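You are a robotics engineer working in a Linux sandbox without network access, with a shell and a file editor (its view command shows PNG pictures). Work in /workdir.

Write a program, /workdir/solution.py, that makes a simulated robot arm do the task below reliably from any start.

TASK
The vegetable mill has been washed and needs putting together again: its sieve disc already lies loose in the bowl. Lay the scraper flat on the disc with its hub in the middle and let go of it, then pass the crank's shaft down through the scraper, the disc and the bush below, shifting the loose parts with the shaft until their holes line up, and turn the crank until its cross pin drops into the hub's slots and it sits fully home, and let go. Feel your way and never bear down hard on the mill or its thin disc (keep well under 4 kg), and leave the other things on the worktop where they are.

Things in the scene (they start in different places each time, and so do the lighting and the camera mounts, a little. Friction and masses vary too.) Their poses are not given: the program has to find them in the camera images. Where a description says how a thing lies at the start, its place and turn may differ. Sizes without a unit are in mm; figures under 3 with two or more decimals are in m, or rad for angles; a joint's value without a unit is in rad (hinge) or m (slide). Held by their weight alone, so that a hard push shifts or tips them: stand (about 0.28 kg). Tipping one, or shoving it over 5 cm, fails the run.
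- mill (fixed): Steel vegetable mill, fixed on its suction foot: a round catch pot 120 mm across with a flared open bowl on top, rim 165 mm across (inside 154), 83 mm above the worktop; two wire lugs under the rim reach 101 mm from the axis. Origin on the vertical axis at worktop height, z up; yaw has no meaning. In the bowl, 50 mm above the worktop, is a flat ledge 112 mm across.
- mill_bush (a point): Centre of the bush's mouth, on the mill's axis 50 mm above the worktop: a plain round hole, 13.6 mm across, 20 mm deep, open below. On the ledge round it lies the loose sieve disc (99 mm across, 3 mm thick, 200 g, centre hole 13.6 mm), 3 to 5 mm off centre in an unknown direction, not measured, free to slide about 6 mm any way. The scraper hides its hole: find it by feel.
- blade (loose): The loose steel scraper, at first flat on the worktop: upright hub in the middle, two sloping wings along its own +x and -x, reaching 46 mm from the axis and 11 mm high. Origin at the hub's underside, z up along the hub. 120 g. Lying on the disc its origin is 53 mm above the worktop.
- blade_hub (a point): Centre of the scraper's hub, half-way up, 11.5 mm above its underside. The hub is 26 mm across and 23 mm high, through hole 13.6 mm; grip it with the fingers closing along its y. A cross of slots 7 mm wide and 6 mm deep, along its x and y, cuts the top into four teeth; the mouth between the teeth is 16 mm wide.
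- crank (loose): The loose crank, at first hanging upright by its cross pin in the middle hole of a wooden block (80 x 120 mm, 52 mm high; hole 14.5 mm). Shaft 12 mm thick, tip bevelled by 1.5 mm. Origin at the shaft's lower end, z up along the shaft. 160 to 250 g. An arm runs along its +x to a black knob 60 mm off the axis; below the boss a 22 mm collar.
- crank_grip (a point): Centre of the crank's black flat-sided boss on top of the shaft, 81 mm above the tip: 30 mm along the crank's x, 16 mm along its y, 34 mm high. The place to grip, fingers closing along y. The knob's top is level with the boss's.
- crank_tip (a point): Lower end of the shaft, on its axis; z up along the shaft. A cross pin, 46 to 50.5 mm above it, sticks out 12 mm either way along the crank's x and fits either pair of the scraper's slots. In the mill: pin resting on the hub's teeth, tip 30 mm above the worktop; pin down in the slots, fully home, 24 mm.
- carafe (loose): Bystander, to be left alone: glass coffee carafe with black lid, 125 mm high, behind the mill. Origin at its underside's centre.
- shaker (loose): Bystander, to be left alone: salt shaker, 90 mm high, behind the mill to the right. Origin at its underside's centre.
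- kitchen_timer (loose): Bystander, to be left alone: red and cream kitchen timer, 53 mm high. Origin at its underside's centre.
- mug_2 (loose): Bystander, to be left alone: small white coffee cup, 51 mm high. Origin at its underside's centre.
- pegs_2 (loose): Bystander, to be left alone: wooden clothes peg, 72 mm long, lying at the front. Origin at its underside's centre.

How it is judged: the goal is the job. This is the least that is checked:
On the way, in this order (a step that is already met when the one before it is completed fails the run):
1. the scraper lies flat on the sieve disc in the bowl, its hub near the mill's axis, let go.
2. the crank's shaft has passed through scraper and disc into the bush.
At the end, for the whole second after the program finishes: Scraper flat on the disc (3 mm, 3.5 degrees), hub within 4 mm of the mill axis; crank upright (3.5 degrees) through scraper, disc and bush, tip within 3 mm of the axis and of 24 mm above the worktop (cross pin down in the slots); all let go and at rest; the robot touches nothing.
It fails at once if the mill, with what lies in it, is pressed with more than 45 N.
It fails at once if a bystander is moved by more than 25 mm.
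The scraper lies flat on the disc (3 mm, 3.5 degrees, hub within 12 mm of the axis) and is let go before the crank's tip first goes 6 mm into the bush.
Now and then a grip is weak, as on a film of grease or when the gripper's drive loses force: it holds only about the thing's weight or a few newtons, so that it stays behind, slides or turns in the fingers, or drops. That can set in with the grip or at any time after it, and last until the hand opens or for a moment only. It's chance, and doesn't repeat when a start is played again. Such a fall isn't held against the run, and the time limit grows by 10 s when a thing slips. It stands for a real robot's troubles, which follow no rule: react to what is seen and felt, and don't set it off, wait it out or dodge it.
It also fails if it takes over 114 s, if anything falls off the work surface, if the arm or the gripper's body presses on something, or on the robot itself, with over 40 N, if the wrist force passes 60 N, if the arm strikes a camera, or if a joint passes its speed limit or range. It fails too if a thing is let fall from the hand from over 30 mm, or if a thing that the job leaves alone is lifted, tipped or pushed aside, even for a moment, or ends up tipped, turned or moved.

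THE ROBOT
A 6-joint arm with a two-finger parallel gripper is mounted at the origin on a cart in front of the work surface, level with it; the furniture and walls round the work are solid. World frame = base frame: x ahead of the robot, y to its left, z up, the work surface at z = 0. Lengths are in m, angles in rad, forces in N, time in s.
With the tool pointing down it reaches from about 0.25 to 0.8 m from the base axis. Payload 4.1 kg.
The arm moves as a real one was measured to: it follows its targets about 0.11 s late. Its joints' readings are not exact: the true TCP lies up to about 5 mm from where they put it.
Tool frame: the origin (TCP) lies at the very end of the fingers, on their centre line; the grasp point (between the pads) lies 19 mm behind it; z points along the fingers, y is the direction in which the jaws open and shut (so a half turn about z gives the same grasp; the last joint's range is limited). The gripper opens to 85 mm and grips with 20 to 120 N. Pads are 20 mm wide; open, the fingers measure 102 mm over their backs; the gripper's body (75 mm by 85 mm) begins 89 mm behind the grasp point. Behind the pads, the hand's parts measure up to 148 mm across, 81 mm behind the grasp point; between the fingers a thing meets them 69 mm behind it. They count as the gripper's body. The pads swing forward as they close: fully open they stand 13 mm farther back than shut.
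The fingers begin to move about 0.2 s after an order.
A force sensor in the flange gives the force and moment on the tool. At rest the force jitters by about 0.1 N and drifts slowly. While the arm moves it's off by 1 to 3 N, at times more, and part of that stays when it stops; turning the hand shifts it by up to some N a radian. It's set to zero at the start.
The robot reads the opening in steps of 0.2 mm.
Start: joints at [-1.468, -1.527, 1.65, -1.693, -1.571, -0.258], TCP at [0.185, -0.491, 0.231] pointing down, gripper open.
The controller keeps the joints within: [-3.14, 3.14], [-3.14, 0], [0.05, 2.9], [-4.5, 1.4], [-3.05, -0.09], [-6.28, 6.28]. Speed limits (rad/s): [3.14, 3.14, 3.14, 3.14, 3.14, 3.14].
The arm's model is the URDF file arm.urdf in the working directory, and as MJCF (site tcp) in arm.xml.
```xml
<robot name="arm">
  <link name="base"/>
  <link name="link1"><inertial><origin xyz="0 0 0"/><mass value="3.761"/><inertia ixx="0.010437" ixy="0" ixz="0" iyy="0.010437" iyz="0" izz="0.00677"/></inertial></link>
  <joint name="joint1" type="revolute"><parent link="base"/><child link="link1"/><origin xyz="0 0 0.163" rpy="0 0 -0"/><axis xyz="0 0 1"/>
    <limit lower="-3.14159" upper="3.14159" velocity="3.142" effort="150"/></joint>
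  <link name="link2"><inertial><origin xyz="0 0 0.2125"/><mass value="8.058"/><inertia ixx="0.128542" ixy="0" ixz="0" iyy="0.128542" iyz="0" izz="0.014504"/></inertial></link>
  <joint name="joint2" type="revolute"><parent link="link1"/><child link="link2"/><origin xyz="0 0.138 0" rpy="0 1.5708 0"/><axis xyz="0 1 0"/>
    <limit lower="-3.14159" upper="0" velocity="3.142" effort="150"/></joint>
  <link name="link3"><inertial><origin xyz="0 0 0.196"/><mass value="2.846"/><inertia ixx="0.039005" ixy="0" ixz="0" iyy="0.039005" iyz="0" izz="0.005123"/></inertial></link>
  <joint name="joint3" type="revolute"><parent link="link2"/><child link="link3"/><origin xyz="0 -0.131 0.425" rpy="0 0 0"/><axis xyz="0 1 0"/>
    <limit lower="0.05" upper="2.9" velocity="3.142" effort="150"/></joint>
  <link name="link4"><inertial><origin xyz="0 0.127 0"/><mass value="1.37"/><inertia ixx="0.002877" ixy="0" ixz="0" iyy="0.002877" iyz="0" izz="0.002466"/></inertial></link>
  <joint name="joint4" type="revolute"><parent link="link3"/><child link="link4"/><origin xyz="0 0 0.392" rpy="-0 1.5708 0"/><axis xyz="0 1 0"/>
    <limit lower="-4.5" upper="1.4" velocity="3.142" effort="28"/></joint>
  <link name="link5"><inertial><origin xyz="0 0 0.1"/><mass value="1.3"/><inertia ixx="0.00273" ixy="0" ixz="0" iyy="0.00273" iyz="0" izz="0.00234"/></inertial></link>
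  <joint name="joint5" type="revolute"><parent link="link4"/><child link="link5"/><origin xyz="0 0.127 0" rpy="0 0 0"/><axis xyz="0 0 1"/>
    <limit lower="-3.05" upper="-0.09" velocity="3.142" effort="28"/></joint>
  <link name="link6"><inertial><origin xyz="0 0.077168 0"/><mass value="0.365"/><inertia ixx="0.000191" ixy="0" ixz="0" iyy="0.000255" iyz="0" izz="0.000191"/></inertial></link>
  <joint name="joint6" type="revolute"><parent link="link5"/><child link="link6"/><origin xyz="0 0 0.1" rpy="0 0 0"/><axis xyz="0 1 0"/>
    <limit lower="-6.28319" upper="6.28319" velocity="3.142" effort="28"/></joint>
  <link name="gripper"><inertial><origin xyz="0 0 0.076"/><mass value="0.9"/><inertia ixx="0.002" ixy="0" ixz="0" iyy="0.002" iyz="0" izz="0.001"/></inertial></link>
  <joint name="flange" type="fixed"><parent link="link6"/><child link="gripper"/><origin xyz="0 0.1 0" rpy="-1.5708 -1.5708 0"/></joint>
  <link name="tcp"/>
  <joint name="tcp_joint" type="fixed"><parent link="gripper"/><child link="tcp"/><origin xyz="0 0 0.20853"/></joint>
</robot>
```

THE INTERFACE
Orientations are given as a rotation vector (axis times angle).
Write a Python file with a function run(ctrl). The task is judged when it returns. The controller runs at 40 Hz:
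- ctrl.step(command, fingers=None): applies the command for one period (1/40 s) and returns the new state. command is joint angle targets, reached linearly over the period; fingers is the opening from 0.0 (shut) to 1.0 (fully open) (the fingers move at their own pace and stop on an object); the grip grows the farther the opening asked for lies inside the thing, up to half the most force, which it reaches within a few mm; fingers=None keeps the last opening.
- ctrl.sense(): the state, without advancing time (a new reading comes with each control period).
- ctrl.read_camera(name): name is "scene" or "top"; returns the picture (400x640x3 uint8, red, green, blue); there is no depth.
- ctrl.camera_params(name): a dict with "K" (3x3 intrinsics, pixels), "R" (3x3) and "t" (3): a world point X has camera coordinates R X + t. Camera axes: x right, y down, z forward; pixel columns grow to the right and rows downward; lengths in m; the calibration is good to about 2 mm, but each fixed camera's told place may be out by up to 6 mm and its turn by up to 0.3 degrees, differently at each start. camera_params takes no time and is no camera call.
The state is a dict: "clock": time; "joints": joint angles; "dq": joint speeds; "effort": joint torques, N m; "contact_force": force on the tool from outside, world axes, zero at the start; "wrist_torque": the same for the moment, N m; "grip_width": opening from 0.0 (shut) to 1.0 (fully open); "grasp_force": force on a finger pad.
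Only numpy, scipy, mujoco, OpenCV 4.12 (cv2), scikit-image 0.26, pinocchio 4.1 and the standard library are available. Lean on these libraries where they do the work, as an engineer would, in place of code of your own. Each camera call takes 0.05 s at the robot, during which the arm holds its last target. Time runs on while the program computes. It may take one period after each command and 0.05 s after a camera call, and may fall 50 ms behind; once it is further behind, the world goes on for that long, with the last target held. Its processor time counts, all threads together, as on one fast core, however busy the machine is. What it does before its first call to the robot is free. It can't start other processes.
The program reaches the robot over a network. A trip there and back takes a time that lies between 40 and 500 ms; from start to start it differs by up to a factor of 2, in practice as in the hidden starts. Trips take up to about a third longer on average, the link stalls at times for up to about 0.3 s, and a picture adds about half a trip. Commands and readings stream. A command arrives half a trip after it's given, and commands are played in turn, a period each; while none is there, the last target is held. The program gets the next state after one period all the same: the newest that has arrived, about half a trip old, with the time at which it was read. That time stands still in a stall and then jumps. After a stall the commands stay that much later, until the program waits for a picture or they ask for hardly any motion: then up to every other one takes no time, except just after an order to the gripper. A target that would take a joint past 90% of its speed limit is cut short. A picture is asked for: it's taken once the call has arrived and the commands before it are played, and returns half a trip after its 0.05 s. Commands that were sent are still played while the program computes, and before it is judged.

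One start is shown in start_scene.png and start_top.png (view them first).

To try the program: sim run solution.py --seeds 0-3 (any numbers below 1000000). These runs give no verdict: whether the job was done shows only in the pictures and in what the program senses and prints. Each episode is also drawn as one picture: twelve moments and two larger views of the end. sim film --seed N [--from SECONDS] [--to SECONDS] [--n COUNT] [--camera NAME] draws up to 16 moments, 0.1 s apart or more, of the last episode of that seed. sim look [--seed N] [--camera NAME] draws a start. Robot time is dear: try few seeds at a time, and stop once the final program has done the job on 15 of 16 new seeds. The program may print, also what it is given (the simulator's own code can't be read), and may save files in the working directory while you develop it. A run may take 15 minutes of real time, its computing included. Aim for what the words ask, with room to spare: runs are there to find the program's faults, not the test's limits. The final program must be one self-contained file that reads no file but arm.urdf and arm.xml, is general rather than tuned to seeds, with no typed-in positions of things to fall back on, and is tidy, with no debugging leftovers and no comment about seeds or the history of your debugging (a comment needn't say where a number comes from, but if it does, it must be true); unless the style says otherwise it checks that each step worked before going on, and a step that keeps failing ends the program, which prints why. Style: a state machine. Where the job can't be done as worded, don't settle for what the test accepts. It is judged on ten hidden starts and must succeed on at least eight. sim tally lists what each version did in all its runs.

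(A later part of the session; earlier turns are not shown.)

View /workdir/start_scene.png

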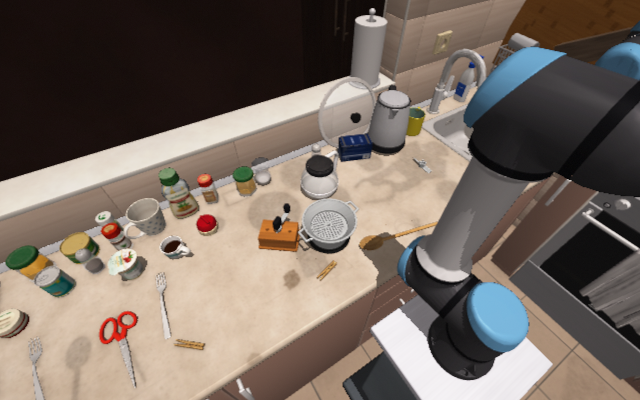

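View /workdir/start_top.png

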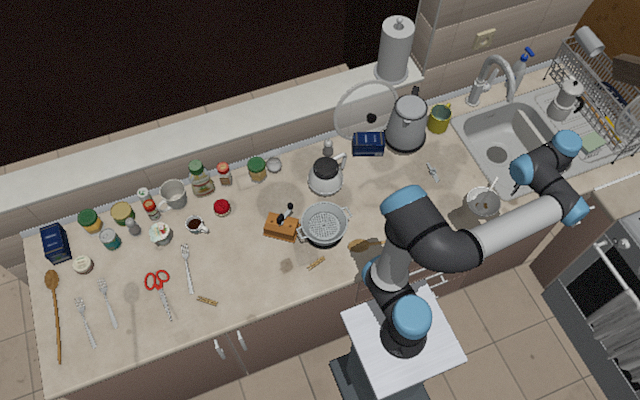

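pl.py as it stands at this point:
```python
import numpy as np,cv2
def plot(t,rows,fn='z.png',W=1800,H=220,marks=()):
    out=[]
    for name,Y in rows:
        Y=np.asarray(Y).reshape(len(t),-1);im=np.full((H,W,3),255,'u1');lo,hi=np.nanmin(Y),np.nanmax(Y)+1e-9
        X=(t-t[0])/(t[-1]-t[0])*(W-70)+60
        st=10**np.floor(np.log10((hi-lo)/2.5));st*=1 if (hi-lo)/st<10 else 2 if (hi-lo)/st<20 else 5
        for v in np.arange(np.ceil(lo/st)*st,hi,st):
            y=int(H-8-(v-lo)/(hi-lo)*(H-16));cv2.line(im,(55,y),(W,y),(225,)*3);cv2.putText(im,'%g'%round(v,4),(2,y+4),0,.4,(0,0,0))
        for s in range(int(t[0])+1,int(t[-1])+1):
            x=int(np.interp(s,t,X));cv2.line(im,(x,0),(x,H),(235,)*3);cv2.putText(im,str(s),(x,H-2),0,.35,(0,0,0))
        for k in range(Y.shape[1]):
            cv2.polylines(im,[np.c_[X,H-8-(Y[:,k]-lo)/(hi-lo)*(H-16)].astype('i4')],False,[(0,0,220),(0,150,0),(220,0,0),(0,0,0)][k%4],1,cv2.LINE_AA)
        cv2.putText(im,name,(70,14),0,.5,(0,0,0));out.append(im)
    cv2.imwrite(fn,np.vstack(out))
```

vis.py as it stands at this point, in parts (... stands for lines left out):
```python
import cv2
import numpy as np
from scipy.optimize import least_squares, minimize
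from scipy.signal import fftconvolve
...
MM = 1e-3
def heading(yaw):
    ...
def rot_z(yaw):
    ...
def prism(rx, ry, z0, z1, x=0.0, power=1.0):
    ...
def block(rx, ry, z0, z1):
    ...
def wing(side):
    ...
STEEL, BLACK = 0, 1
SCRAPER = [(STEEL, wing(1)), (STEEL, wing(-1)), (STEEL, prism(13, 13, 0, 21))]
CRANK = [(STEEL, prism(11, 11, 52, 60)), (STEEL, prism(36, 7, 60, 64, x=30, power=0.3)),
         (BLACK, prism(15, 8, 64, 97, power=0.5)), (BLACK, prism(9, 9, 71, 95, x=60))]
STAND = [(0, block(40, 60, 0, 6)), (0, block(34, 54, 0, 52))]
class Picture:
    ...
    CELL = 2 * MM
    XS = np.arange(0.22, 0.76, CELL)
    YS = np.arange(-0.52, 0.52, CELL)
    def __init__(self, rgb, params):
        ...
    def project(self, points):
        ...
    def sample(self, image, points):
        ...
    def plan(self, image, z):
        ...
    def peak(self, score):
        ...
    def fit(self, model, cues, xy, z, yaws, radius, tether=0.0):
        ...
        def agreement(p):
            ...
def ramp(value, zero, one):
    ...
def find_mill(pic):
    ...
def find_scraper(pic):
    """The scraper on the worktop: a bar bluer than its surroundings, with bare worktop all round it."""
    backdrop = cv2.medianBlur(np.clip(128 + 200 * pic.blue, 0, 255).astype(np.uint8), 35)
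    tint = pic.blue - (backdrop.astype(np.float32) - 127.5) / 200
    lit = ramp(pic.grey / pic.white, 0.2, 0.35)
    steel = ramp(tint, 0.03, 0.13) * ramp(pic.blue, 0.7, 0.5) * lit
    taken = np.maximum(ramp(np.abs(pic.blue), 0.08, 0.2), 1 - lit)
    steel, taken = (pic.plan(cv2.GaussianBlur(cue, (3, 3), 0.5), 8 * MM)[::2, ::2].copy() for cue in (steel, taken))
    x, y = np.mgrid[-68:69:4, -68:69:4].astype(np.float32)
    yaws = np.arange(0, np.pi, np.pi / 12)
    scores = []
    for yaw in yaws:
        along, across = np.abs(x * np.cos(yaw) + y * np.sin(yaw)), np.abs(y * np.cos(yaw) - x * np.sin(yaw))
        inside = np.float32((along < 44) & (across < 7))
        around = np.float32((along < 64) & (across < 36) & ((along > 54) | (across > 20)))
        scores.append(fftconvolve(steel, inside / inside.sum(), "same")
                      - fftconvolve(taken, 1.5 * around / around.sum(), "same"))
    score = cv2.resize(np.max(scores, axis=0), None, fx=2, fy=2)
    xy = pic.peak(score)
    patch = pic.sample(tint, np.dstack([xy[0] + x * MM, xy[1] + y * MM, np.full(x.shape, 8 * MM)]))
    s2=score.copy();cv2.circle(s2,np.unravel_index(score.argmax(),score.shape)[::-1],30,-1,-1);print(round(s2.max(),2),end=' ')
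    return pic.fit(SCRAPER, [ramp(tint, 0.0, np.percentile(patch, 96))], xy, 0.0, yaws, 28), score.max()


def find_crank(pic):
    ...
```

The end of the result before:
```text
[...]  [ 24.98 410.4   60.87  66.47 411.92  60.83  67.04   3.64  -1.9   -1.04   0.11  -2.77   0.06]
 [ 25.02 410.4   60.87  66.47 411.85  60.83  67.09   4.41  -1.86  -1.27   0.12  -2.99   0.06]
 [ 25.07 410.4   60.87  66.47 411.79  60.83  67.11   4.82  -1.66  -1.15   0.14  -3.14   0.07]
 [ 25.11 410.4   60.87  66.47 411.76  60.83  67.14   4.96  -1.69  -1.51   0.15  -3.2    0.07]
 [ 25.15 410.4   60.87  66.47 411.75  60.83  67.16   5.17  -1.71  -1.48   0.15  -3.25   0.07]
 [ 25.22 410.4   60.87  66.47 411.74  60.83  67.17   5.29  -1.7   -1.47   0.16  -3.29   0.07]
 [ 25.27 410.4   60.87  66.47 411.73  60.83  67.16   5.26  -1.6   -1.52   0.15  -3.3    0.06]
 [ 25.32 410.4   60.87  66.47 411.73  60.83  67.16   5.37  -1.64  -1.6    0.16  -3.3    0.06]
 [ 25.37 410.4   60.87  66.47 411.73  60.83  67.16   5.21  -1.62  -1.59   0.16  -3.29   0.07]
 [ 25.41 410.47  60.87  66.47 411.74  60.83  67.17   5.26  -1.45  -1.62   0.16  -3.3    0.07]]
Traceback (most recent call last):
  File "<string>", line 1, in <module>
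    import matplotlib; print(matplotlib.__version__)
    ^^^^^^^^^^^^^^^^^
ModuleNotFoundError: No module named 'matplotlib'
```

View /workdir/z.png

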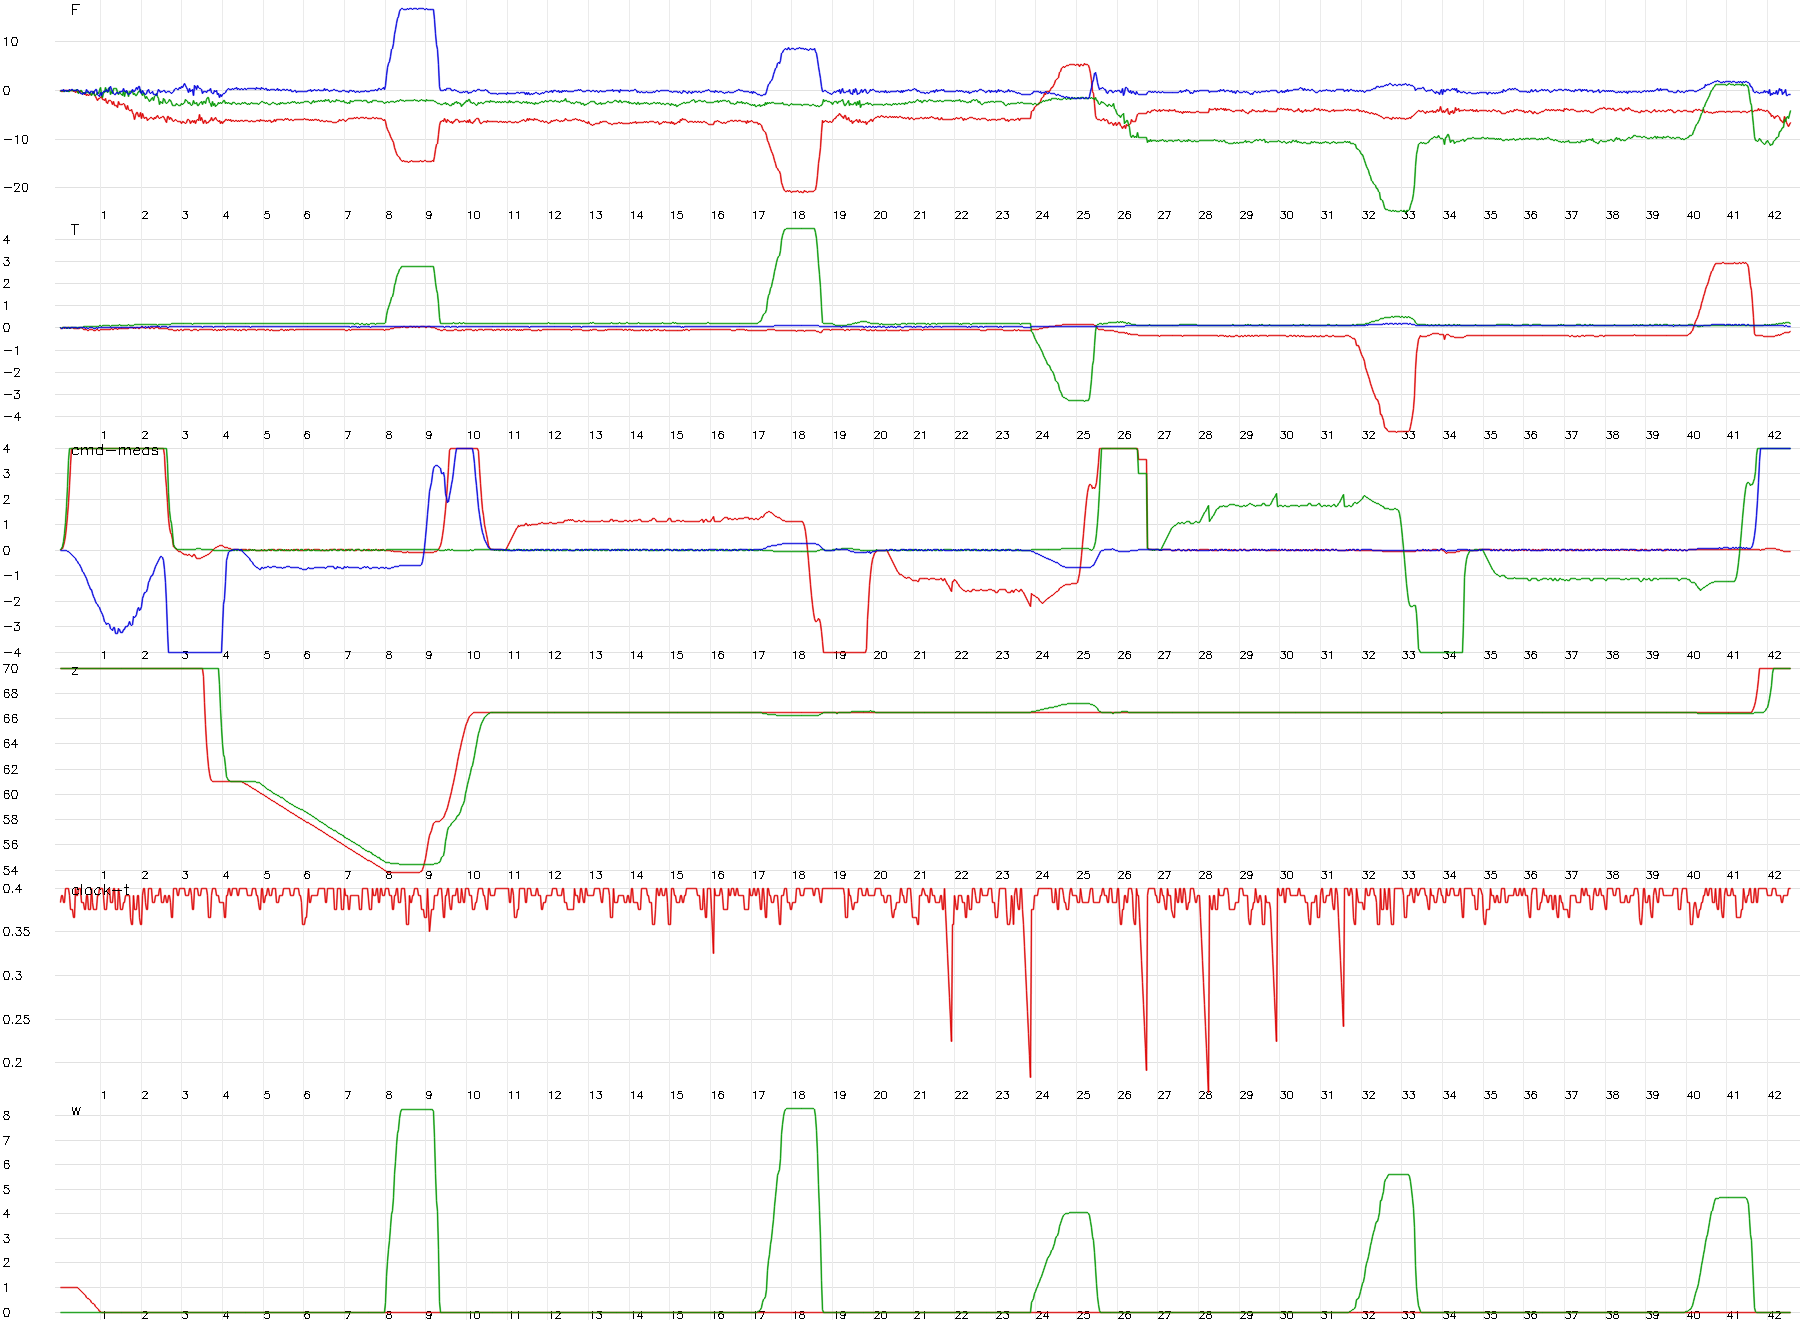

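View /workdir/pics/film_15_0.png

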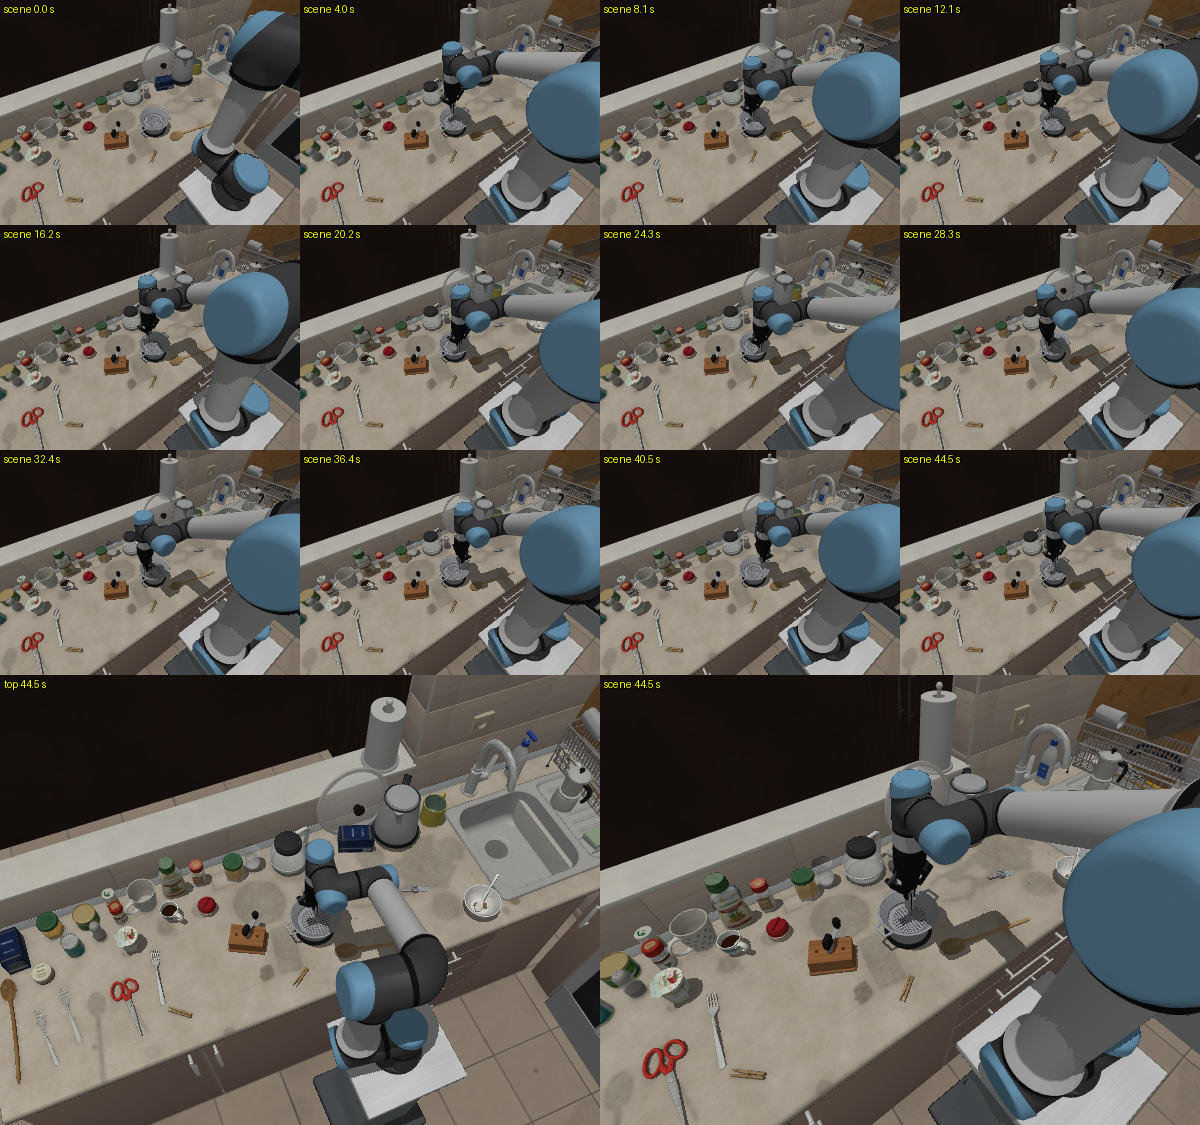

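```bash
cd /workdir; python - <<'E'
s=open('vis.py').read()
s=s.replace("    s2=score.copy();cv2.circle(s2,np.unravel_index(score.argmax(),score.shape)[::-1],30,-1,-1);print(round(s2.max(),2),end=' ')\n","")
open('vis.py','w').write(s)
E
cat > ctl.py <<'E'
import mujoco
# ---------------------------------------------------------------- arm
DT = 1 / 40
UP = np.array([0.0, 0.0, 1.0])
JAW = 85 * MM
SENSOR_TO_TCP = 0.3085


class Setback(Exception):
    """A step did not work."""


class Slip(Setback):
    """The thing in the fingers has moved or is gone."""


class Arm:
    """The arm with its tool pointing down: a pose is a TCP position and a yaw."""

    def __init__(self, ctrl):
        self.model = mujoco.MjModel.from_xml_path("arm.xml")
        self.data = mujoco.MjData(self.model)
        self.ctrl = ctrl
        self.held_width = None
        self.reach = 0.0
        self.opening = JAW
        self.recent = []
        self.read(ctrl.sense())
        self.joints = np.array(self.state["joints"])
        self.target, turn = self.forward(self.joints)
        self.yaw = np.arctan2(turn[1, 0], turn[0, 0])
        self.tare()

    def forward(self, joints):
        self.data.qpos[:] = joints
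        mujoco.mj_kinematics(self.model, self.data)
        return self.data.site_xpos[0].copy(), self.data.site_xmat[0].reshape(3, 3).copy()

    def inverse(self, position, yaw):
        wanted = rot_z(yaw) * [1, -1, -1]
        joints, jacobian = self.joints.copy(), np.zeros((6, 6))
        for _ in range(3):
            at, turn = self.forward(joints)
            mujoco.mj_comPos(self.model, self.data)
            mujoco.mj_jacSite(self.model, self.data, jacobian[:3], jacobian[3:], 0)
            joints += np.linalg.solve(jacobian, np.r_[position - at, np.cross(turn.T, wanted.T).sum(axis=0) / 2])
        return joints

    def read(self, state):
        self.fresh = not self.recent or state["clock"] > self.clock
        self.state, self.clock = state, state["clock"]
        self.at = self.forward(state["joints"])[0]
        self.width = state["grip_width"] * JAW
        if self.fresh:
            self.recent = self.recent[-7:] + [np.r_[state["contact_force"], state["wrist_torque"]]]

    def tare(self):
        self.zero = np.mean(self.recent[-4:], axis=0)

    @property
    def force(self):
        """Force on the tool's lowest point. The sideways part comes from the moment, which is far less noisy."""
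        wrench = np.mean(self.recent[-2:], axis=0) - self.zero
        lever = SENSOR_TO_TCP + self.reach
        return np.array([-wrench[4] / lever, wrench[3] / lever, wrench[2]])

    def step(self, position=None, yaw=None):
        if position is not None:
            self.target, self.yaw = np.array(position), self.yaw if yaw is None else yaw
            self.joints = self.inverse(self.target, self.yaw)
        self.read(self.ctrl.step(self.joints, self.opening / JAW))
        if self.held_width and self.width < self.held_width - 4 * MM:
            self.held_width = None
            raise Slip("it slipped out of the fingers")

    def wait(self, seconds):
        for _ in range(round(seconds / DT)):
            self.step()

    def nearest_yaw(self, yaw):
        """Of the yaws that give the same grasp, the one that takes the least turning."""
        options = [y for y in yaw % np.pi + np.pi * np.arange(-2, 2) if abs(y) < 1.25 * np.pi]
        return min(options, key=lambda y: abs(y - self.yaw))

    def path(self, *points, yaw=None, accel=1.5, overlap=0.0):
        """Poses, a period apart, along minimum-jerk legs. The turn is made on the longest level leg."""
        legs = np.diff([self.target, *points], axis=0)
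        legs = np.c_[legs, np.zeros(len(legs))]
        legs[np.linalg.norm(legs[:, :2], axis=1).argmax(), 3] = 0 if yaw is None else yaw - self.yaw
        lengths = np.linalg.norm(legs[:, :3], axis=1)
        spans = np.max([np.sqrt(5.8 * lengths / accel), lengths / 0.35, np.abs(legs[:, 3]) / 1.1 + DT], axis=0)
        starts = np.r_[0, np.cumsum(spans[:-1] - overlap * np.minimum(spans[:-1], spans[1:]))]
        times = np.arange(DT, starts[-1] + spans[-1] + DT, DT)
        u = np.clip((times[:, None] - starts) / spans, 0, 1)
        return np.r_[self.target, self.yaw] + (u ** 3 * (10 - 15 * u + 6 * u * u)) @ legs

    def move(self, *points, **how):
        for pose in self.path(*points, **how):
            self.step(pose[:3], pose[3])

    def travel(self, goal, height, yaw=None):
        """Up to the height, across and down to the goal."""
        self.move(np.r_[self.target[:2], max(height, self.target[2])], np.r_[goal[:2], height], goal,
                  yaw=yaw, overlap=0.3)

    def settle(self):
        """Wait until the readings show the arm at rest on its target."""
        calm, start = 0, self.clock
        while calm < 4 and self.clock < start + 1.2:
            self.step()
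            there = np.linalg.norm(self.at - self.target) < 0.6 * MM and np.abs(self.state["dq"]).max() < 0.006
            calm = calm + self.fresh if there else 0

    def probe(self, direction, distance, lead, threshold):
        """Creep along the direction until something is felt and return where, or None.

        The target never leads the last reading by more than `lead`, which bounds the force whatever the delay."""
        self.settle()
        self.tare()
        origin, start, ahead = self.target, self.at, 0.0
        while True:
            gone = (self.at - start) @ direction
            push = -self.force @ direction
            if push > threshold:
                return origin + direction * (gone - push * (0.01 if direction[2] else 0.1) * MM)
            if gone > distance:
                return None
            ahead = min(ahead + 4 * lead * DT, gone + lead)
            self.step(origin + direction * ahead)

    def fingers(self, opening):
        """Open or shut the fingers and return their width once they have stopped."""
        self.opening, self.held_width = opening, None
        before, start, widths = self.width, self.clock, []
        while self.clock < start + 2.0:
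            self.step()
            widths += [self.width] * self.fresh
            moved = abs(self.width - before) > MM or self.clock > start + 1.2
            if abs(self.width - opening) < 0.5 * MM or moved and len(widths) > 4 and np.ptp(widths[-5:]) < 0.3 * MM:
                break
        return self.width

    def picture(self):
        pic = Picture(self.ctrl.read_camera("scene"), self.ctrl.camera_params("scene"))
        self.read(self.ctrl.sense())
        return pic


# ---------------------------------------------------------------- the job
DISC_Z, LEDGE_Z, TEETH_Z, HOME_Z = 53 * MM, 50 * MM, 76 * MM, 24 * MM
CLEAR_Z = 140 * MM
WALL_SLOPE = 0.7
SCRAPER_HOLD = 6 * MM
CRANK_HOLD = 70 * MM


def ring(radius, count, phase=0.0):
    return [radius * heading(phase + 2 * np.pi * i / count)[:2] for i in range(count)]


class Job:
    def __init__(self, ctrl):
        self.arm = Arm(ctrl)
        self.shift = np.zeros(3)

    def spot(self, xy, z):
        return np.r_[xy, z] + self.shift

    def in_mill(self, z, offset=(0, 0)):
        return self.spot(self.mill + offset, z)

    def look(self):
        pic = self.arm.picture()
        self.mill = find_mill(pic)[0]
        self.scraper = find_scraper(pic)[0]
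        self.crank = find_crank(pic)[0]
        self.work_yaw = np.pi / 2 * np.sign(np.sin(self.crank[1]))
        print(self.mill, self.scraper, self.crank)
        return self.feel_mill

    def span(self, centre, yaw, radius, doubt, lead):
        """Touch the bowl's wall on both sides of the centre; return the true middle and half the free width."""
        arm, along, reached = self.arm, heading(yaw), []
        for side in (1, -1):
            arm.move(centre + side * along * (radius - doubt), yaw=arm.nearest_yaw(yaw))
            hit = arm.probe(side * along, 2 * doubt + 4 * MM, lead, 1.0)
            if hit is None:
                raise Setback("the bowl's wall is not where it should be")
            reached.append((hit - centre) @ along * side)
            radius, doubt = 2 * radius - reached[0], self.second
        return centre + along * (reached[0] - reached[1]) / 2, np.mean(reached)

    def feel_mill(self):
        arm = self.arm
        arm.opening = 0.0
        centre = self.in_mill(66 * MM)
        yaw = arm.nearest_yaw(np.pi / 2)
        arm.travel(centre + heading(yaw) * 38 * MM, 0.17, yaw)
        self.second = 7 * MM
        centre, r1 = self.span(centre, yaw, 53.3 * MM, 15 * MM, 1.5 * MM)
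        self.second = 2 * MM
        centre, r2 = self.span(centre, 0.0, r1 + MM, 12 * MM, 1.5 * MM)
        arm.move(centre + [0.02, 0, 0], centre + [0.02, 0, 2 * MM - 12 * MM - (r2 - 53.6 * MM) / WALL_SLOPE])
        z = arm.probe(-UP, 8 * MM, 0.7 * MM, 2.0)[2]
        self.shift = np.r_[centre[:2] - self.mill, z - DISC_Z]
        print("shift", self.shift / MM, "r", r1 / MM, r2 / MM, "R at 66:", (r2 + self.shift[2] * WALL_SLOPE) / MM)
        return self.pick_scraper

    def pick_scraper(self):
        arm = self.arm
        xy, yaw, _ = self.scraper
        arm.move(arm.target + 20 * MM * UP)
        arm.opening = 55 * MM
        arm.travel(self.spot(xy, SCRAPER_HOLD), CLEAR_Z, arm.nearest_yaw(yaw))
        width = arm.fingers(0.0)
        print("width", width / MM, arm.state["grasp_force"])
        if abs(width - 26 * MM) > 3 * MM:
            raise Setback("missed the hub")
        arm.held_width = width
        return self.lay_scraper

    def lay_scraper(self):
        arm = self.arm
        arm.travel(self.in_mill(DISC_Z + SCRAPER_HOLD + 3.5 * MM), CLEAR_Z + SCRAPER_HOLD, arm.nearest_yaw(self.work_yaw))
        hit = arm.probe(-UP, 8 * MM, 0.6 * MM, 2.0)
        print("laid at", (hit - self.in_mill(DISC_Z + SCRAPER_HOLD)) / MM)
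        arm.move(hit)
        arm.fingers(44 * MM)
        return self.centre_scraper

    def centre_scraper(self):
        arm = self.arm
        arm.move(self.in_mill(DISC_Z + 15 * MM))
        arm.move(arm.target, yaw=arm.nearest_yaw(self.work_yaw + np.pi / 2))
        width = arm.fingers(22 * MM)
        print("centred", width / MM, arm.state["grasp_force"])
        arm.fingers(45 * MM)
        return self.pick_crank

    def pick_crank(self):
        arm = self.arm
        xy, yaw, _ = self.crank
        arm.travel(self.spot(xy, 6 * MM + CRANK_HOLD), CLEAR_Z, arm.nearest_yaw(yaw))
        width = arm.fingers(0.0)
        print("width", width / MM, arm.state["grasp_force"])
        if abs(width - 16 * MM) > 2 * MM:
            raise Setback("missed the boss")
        arm.held_width, arm.reach = width, CRANK_HOLD
        self.carry_yaw = arm.yaw + (self.work_yaw - yaw + np.pi) % (2 * np.pi) - np.pi
        return self.gauge_crank

    def gauge_crank(self):
        arm = self.arm
        centre = self.in_mill(72 * MM + CRANK_HOLD)
        arm.travel(centre + 20 * MM * UP, CLEAR_Z + CRANK_HOLD, self.carry_yaw)
        arm.picture()
        arm.move(arm.target + heading(self.work_yaw) * 57 * MM, centre + heading(self.work_yaw) * 57 * MM, overlap=0.3)
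        self.second = 3.5 * MM
        middle, radius = self.span(centre, self.work_yaw, 65 * MM, 8 * MM, 1.0 * MM)
        print("gauge", (middle - centre) / MM, radius / MM)
        self.gr = radius
        self.tip = np.r_[middle[:2], self.shift[2] + CRANK_HOLD]
        arm.move(arm.target + [0, 0, 7 * MM] + heading(self.work_yaw) * 3 * MM, self.tip + (TEETH_Z + 3 * MM) * UP, overlap=0.3)
        arm.settle()
        arm.tare()
        return self.enter_hub

    def depth(self):
        """Height of the crank's tip above the worktop."""
        return self.arm.at[2] - self.tip[2]

    def press(self, goal):
        """Feed the tip down to the height `goal`, giving way sideways. Returns None, or the height at which it was stopped."""
        arm, trail = self.arm, []
        while self.depth() > goal:
            force = arm.force
            target = arm.target.copy()
            if arm.fresh:
                target[:2] += 0.15 * MM * DT * np.sign(force[:2]) * np.maximum(np.abs(force[:2]) - 1.0, 0)
                trail = trail + [(arm.clock, self.depth())] if force[2] > 3 else []
            if trail and arm.clock - trail[0][0] > 0.4:
                if np.interp(arm.clock - 0.3, *np.transpose(trail)) - self.depth() < 0.1 * MM:
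                    print("   stopped", self.depth() / MM, force)
                    return self.depth() + force[2] * 0.01 * MM
            lead = 0.8 * MM if force[2] < 3 else 0.5 * MM
            target[2] = max(target[2] - 3.5 * MM * DT, arm.at[2] - lead, self.tip[2] + goal - 0.5 * MM)
            arm.step(target)
        return None

    def peck(self, level, spots):
        """Dab the tip on each spot of a surface in turn, and stop over the first at which it sinks in."""
        arm = self.arm
        high, low = (np.r_[0, 0, self.tip[2] + level + dz] for dz in (0.8 * MM, -0.5 * MM))
        arm.move(np.r_[arm.target[:2], 0] + high)
        while spots:
            spot = np.r_[self.tip[:2] + spots.pop(0), 0]
            poses = arm.path(spot + high, spot + low, accel=0.3)
            poses = np.vstack([poses, [poses[-1]] * (6 if spots else 24), np.linspace(poses[-1], np.r_[spot + high, arm.yaw], 5)])
            for pose in poses:
                arm.step(pose[:3])
                if self.depth() < level - 0.3 * MM and arm.force[2] < 3:
                    found = np.r_[arm.at[:2], 0]
                    print("   sank at", (found[:2] - self.tip[:2]) / MM)
                    arm.move(np.r_[arm.target[:2], 0] + high, found + high, accel=0.3)
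                    arm.settle()
                    return True
        return False

    def thread(self, goal, spots, what):
        while (level := self.press(goal)) is not None:
            if what == "disc" and not self.touched:
                print("   disc level err", (level - DISC_Z) / MM, "R at 72", (self.gr + (level - DISC_Z) * WALL_SLOPE) / MM)
                self.tip[2] += level - DISC_Z
                level, self.touched = DISC_Z, True
            if not self.peck(level, spots):
                raise Setback(f"could not find the hole in the {what}")

    def enter_hub(self):
        self.thread(68.5 * MM, ring(4 * MM, 6) + ring(8 * MM, 10), "scraper")
        self.arm.move(self.tip + (DISC_Z + 2.5 * MM) * UP, accel=0.3)
        self.arm.settle()
        self.touched = False
        return self.enter_disc

    def enter_disc(self):
        self.thread(DISC_Z - 2 * MM, ring(4 * MM, 10) + ring(6 * MM, 12) + ring(2 * MM, 5), "disc")
        return self.enter_bush

    def enter_bush(self):
        arm = self.arm
        arm.move(np.r_[self.tip[:2], self.tip[2] + LEDGE_Z + 0.8 * MM], accel=0.1)
        self.thread(LEDGE_Z - 3.5 * MM, ring(2.5 * MM, 6) + ring(5 * MM, 10), "bush")
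        arm.move(np.r_[arm.target[:2], self.tip[2] + 31.5 * MM], accel=0.1)
        arm.settle()
        return self.seat

    def seat(self):
        arm = self.arm
        level = self.press(HOME_Z - 2 * MM)
        print("seat level", level / MM)
        if level > HOME_Z + 2 * MM:
            for _ in range(200):
                arm.step(np.r_[arm.target[:2], self.tip[2] + level - 0.4 * MM], arm.yaw + 0.3 * DT)
                if arm.force[2] < 1.5:
                    break
            print("seat level", self.press(HOME_Z - 2 * MM) / MM)
        return self.release

    def release(self):
        arm = self.arm
        arm.move(np.r_[arm.target[:2], arm.at[2] + 0.1 * MM])
        arm.fingers(35 * MM)
        arm.move(np.r_[arm.target[:2], self.shift[2] + 125 * MM])
        print("pinch", arm.fingers(8 * MM) / MM)
        arm.move(arm.target + 50 * MM * UP)
        arm.settle()
        arm.picture()
        return None


def run(ctrl):
    job = Job(ctrl)
    state = job.look
    while state:
        print(f"{job.arm.clock:6.1f} s  {state.__name__}")
        try:
            state = state()
        except Setback as why:
            print("stopped:", why)
            return
E
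cat > tail.py <<'E'

_run = run
def run(ctrl):
    import pickle
    np.set_printoptions(precision=3, suppress=True)
    L=[];P=[]
    class Px:
        sense=ctrl.sense;camera_params=ctrl.camera_params
        def step(self,q,f=None):
            s=ctrl.step(q,f);L.append(np.r_[s['clock'],q,f,s['joints'],s['contact_force'],s['wrist_torque'],s['grip_width'],s['grasp_force']]);return s
        def read_camera(self,n):
            im=ctrl.read_camera(n);P.append((len(L),n,im,ctrl.camera_params(n)));return im
    n='data/r_%d.pkl'%int(abs(ctrl.camera_params('top')['t'][0])*1e6);print(n)
    try:_run(Px())
    finally:pickle.dump((np.array(L),P),open(n,'wb'))
E
cat > show.py <<'E'
import sys,pickle,mujoco
from pl import *
M=mujoco.MjModel.from_xml_path('arm.xml');D=mujoco.MjData(M)
def fk(q):
    D.qpos[:]=q;mujoco.mj_kinematics(M,D);R=D.site_xmat[0];return np.r_[D.site_xpos[0]*1e3,np.degrees(np.arctan2(R[3],R[0]))]
if __name__=='__main__':
  L,P=pickle.load(open('data/r_%s.pkl'%sys.argv[1],'rb'))
  a,b=(float(sys.argv[2]),float(sys.argv[3])) if len(sys.argv)>2 else (0,999)
  L=L[(L[:,0]>=a)&(L[:,0]<=b)];C=np.array([fk(q) for q in L[:,1:7]]);X=np.array([fk(q) for q in L[:,8:14]]);t=L[:,0]
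  k=int(sys.argv[4]) if len(sys.argv)>4 else 0
  plot(t,[('F',L[:,14:17]-L[0,14:17]),('T/.37',(L[:,[18,17]]-L[0,[18,17]])*[-1,1]/.37),('Tz',L[:,19]),('z cmd,meas',np.c_[C[:,2],X[:,2]]),('xy meas,cmd',np.c_[X[:,:2]-X[-1,:2],C[:,:2]-X[-1,:2]]),('yaw',X[:,3]),('w,gf',np.c_[L[:,20]*85,L[:,21]])],H=190)
E
cat vis.py ctl.py tail.py > dev.py; sim run dev.py --seeds 0
```

```text
seed 0: stopped at 0.00 s: the program stopped with an error, or used up its computing time (0.0 s)
  peaks (forces smoothed over 0.04 s; joint_speed as a share of its limit): {'wrist_N': 0.0, 'joint_speed': 0.0}
  printed:
    Traceback (most recent call last):
      File "/workdir/dev.py", line 550, in run
        try:_run(Px())
            ~~~~^^^^^^
      File "/workdir/dev.py", line 528, in run
        job = Job(ctrl)
      File "/workdir/dev.py", line 329, in __init__
        self.arm = Arm(ctrl)
                   ~~~^^^^^^
      File "/workdir/dev.py", line 194, in __init__
        self.read(ctrl.sense())
                  ~~~~~~~~~~^^
    TypeError: make.<locals>.<lambda>() takes 0 positional arguments but 1 was given
    data/r_284954.pkl
1 run
```

```bash
cd /workdir; sed -i 's/sense=ctrl.sense;camera_params=ctrl.camera_params/sense=staticmethod(ctrl.sense);camera_params=staticmethod(ctrl.camera_params)/' tail.py; cat vis.py ctl.py tail.py > dev.py; sim run dev.py --seeds 0
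```

```text
seed 0: ran (26.29 s, 0.27 s of it while the program computed)
  peaks (forces smoothed over 0.04 s; joint_speed as a share of its limit): {'wrist_N': 15.87, 'joint_speed': 0.89}
  printed:
    data/r_284954.pkl
       0.0 s  look
    [0.462 0.061] (array([ 0.457, -0.31 ]), np.float64(1.2354276481826996), np.float64(0.5485855800653595)) (array([0.492, 0.284]), np.float64(5.446328584861826), np.float64(0.469172817305382))
       0.3 s  feel_mill
    shift [ 4.323 -0.834  1.627] r 52.998228188257166 53.03130074379963 R at 66: 54.17044248365432
      21.4 s  pick_scraper
    width 19.898360655737704 60.71501165191876
    stopped: missed the hub
seed 0 drawn, picture: /workdir/pics/film_17_0.png
1 run
```

```bash
cd /workdir; python show.py 284954; sim film --seed 0 --from 23 --to 26.2 --n 6
```

View /workdir/z.png

View /workdir/pics/film_17_0.png

```text
picture: /workdir/pics/part_0_0.png
```

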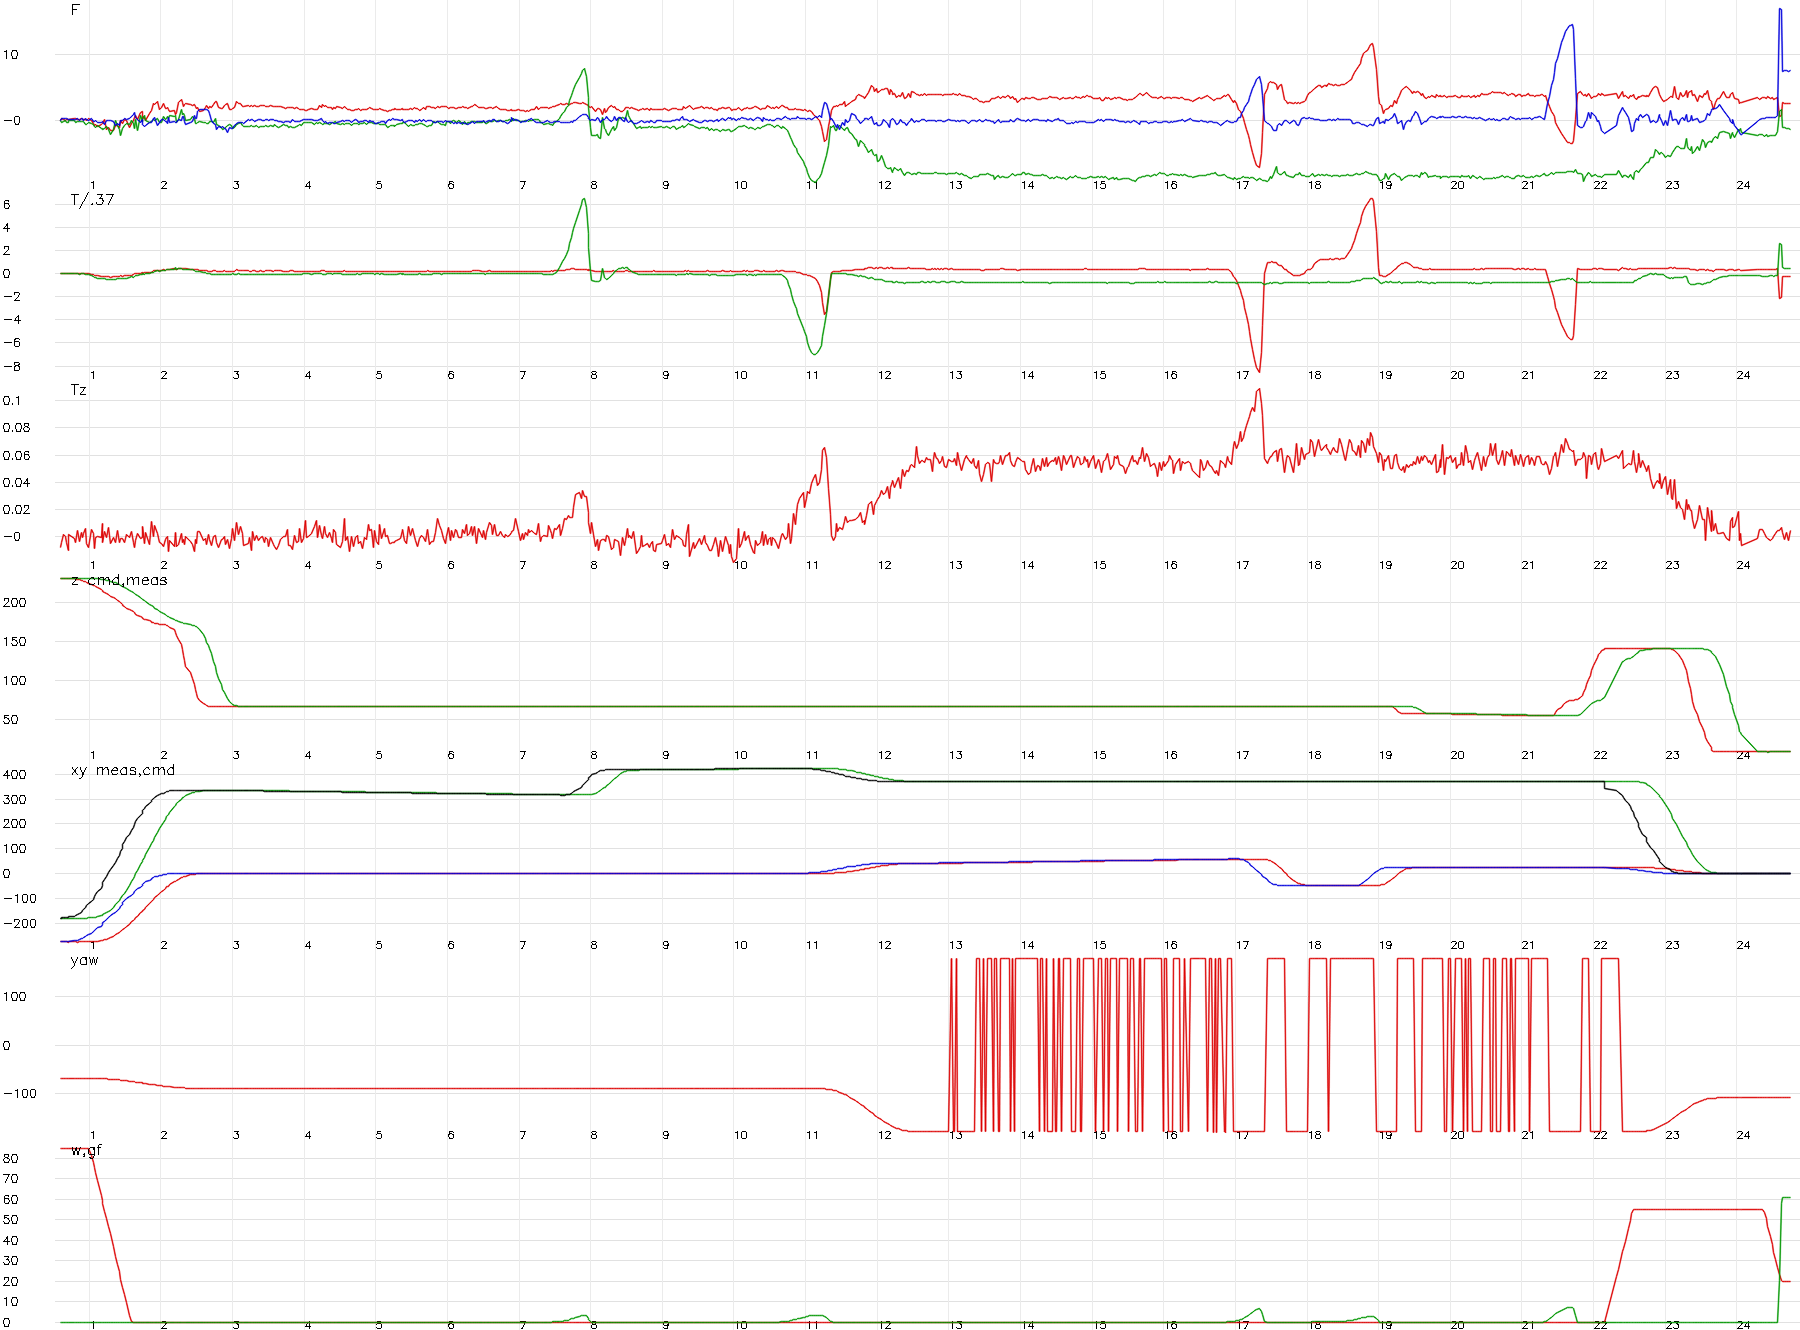

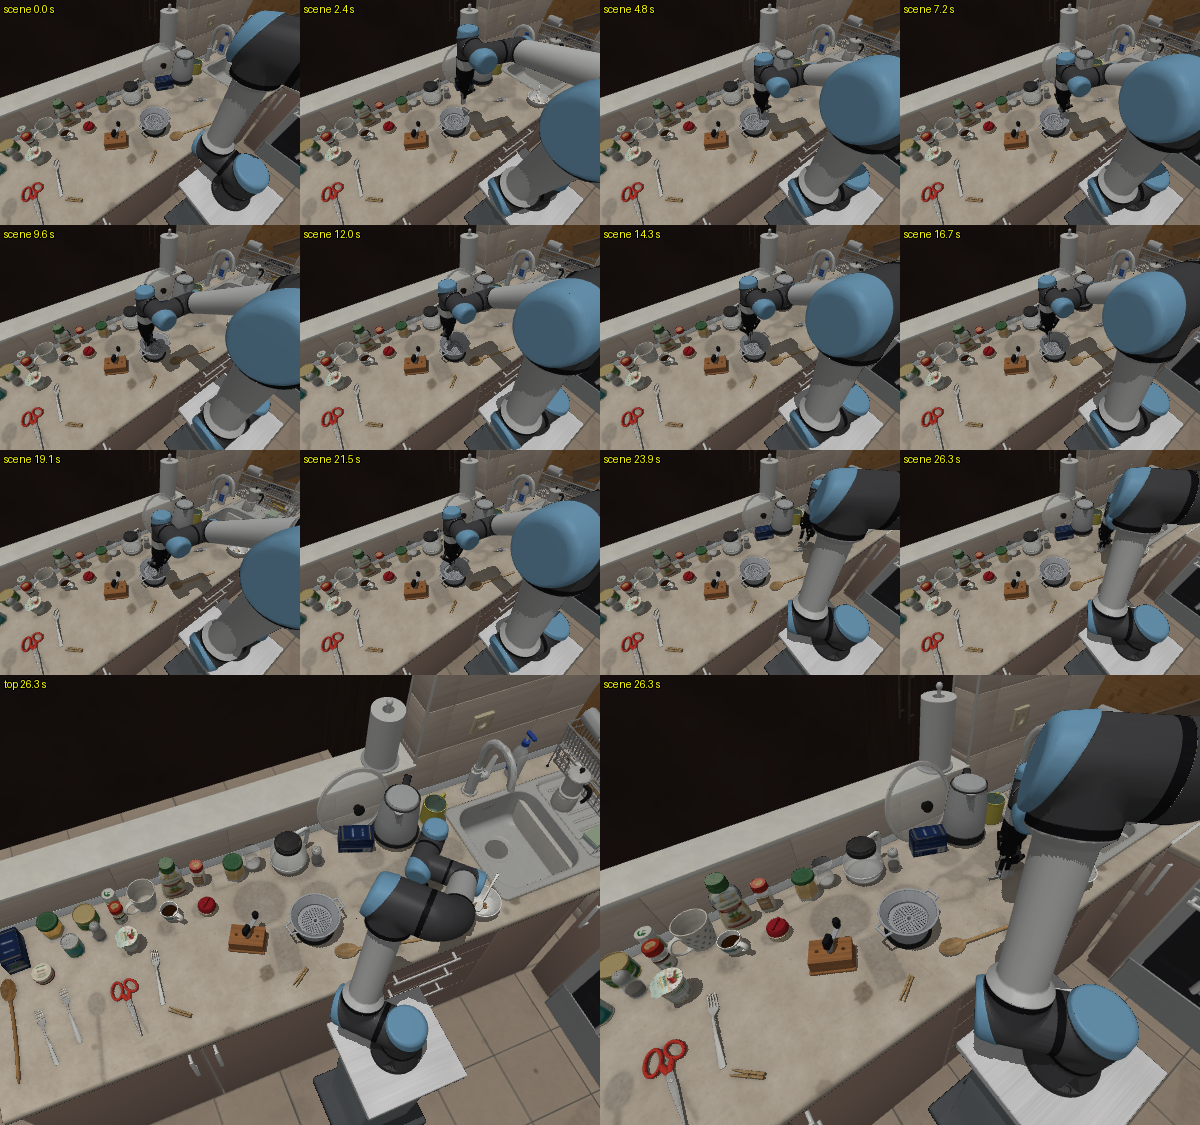

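```bash
cd /workdir; python -c "
from show import *
np.set_printoptions(precision=2,suppress=True,linewidth=200)
L,P=pickle.load(open('data/r_284954.pkl','rb'))
v=np.abs(np.diff(L[:,1:7],axis=0))*40;print(v.max(0),L[v.argmax(0),0])
dt=np.diff(L[:,0]);m=dt>0;v=np.abs(np.diff(L[:,8:14],axis=0))[m]/dt[m,None];print(v.max(0),L[1:][m][v.argmax(0),0])
print(np.c_[L[-18:,0],L[-18:,14:20],L[-18:,20]*85,L[-18:,21],[fk(q) for q in L[-18:,8:14]]])
"; sim film --seed 0 --from 24.2 --to 26.2 --n 2 --camera scene; sim film --seed 0 --camera foo
```

```text
[1.62 0.74 0.79 0.89 0.   3.04] [ 1.47 17.34 17.29 23.37 22.68 22.62]
[1.59 0.7  0.74 0.84 0.03 2.82] [ 1.89 17.71 17.71 23.93  7.99 23.29]
[[  24.29    3.31   -2.13   -0.25   -0.07   -0.12   -0.     55.01    0.    461.56 -310.79    7.91 -109.22]
 [  24.32    3.06   -2.05    0.05   -0.08   -0.12    0.01   55.01    0.    461.6  -310.82    7.76 -109.22]
 [  24.36    3.29   -2.11    0.16   -0.08   -0.13    0.01   55.01    0.    461.66 -310.87    7.65 -109.22]
 [  24.38    3.26   -2.38    0.19   -0.09   -0.13    0.     53.68    0.    461.68 -310.9     7.63 -109.22]
 [  24.41    3.22   -2.09    0.32   -0.09   -0.12   -0.     50.33    0.    461.69 -310.91    7.62 -109.22]
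 [  24.43    3.47   -2.35    0.29   -0.08   -0.12   -0.     46.65    0.    461.7  -310.92    7.61 -109.22]
 [  24.47    3.18   -2.26    0.3    -0.08   -0.11   -0.     41.64    0.    461.71 -310.92    7.62 -109.21]
 [  24.49    3.3    -2.17    0.31   -0.08   -0.12   -0.     37.96    0.    461.71 -310.94    7.62 -109.22]
 [  24.52    3.08   -2.18    0.39   -0.09   -0.12    0.     34.11    0.    461.72 -310.93    7.62 -109.21]
 [  24.54    3.2    -2.13    0.25   -0.08   -0.12    0.     30.43    0.    461.72 -310.94    7.62 -109.21]
 [  24.57    3.3    -1.65    0.68   -0.05   -0.14    0.     26.75    0.    461.79 -310.98    7.67 -109.21]
 [  24.59    0.51    1.48   16.98    0.97    0.82    0.     23.24   20.19  461.76 -310.99    7.69 -109.21]
 [  24.62    0.58    1.72   16.73    0.93    0.79    0.01   20.23   57.81  461.94 -311.17    8.03 -109.21]
 [  24.64    2.51   -1.02    7.25    0.2     0.1     0.     19.9    60.72  462.03 -311.25    8.17 -109.21]
 [  24.67    2.38   -1.05    7.52    0.17    0.11   -0.     19.9    60.73  462.02 -311.24    8.15 -109.21]
 [  24.69    2.43   -1.08    7.5     0.17    0.11    0.     19.9    60.72  462.02 -311.24    8.16 -109.21]
 [  24.72    2.37   -1.09    7.35    0.17    0.1    -0.     19.9    60.72  462.02 -311.24    8.16 -109.21]
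 [  24.74    2.36   -1.21    7.49    0.17    0.1     0.     19.9    60.72  462.02 -311.24    8.16 -109.21]]
picture: /workdir/pics/part_1_0.png
refused: cameras: scene, top
```

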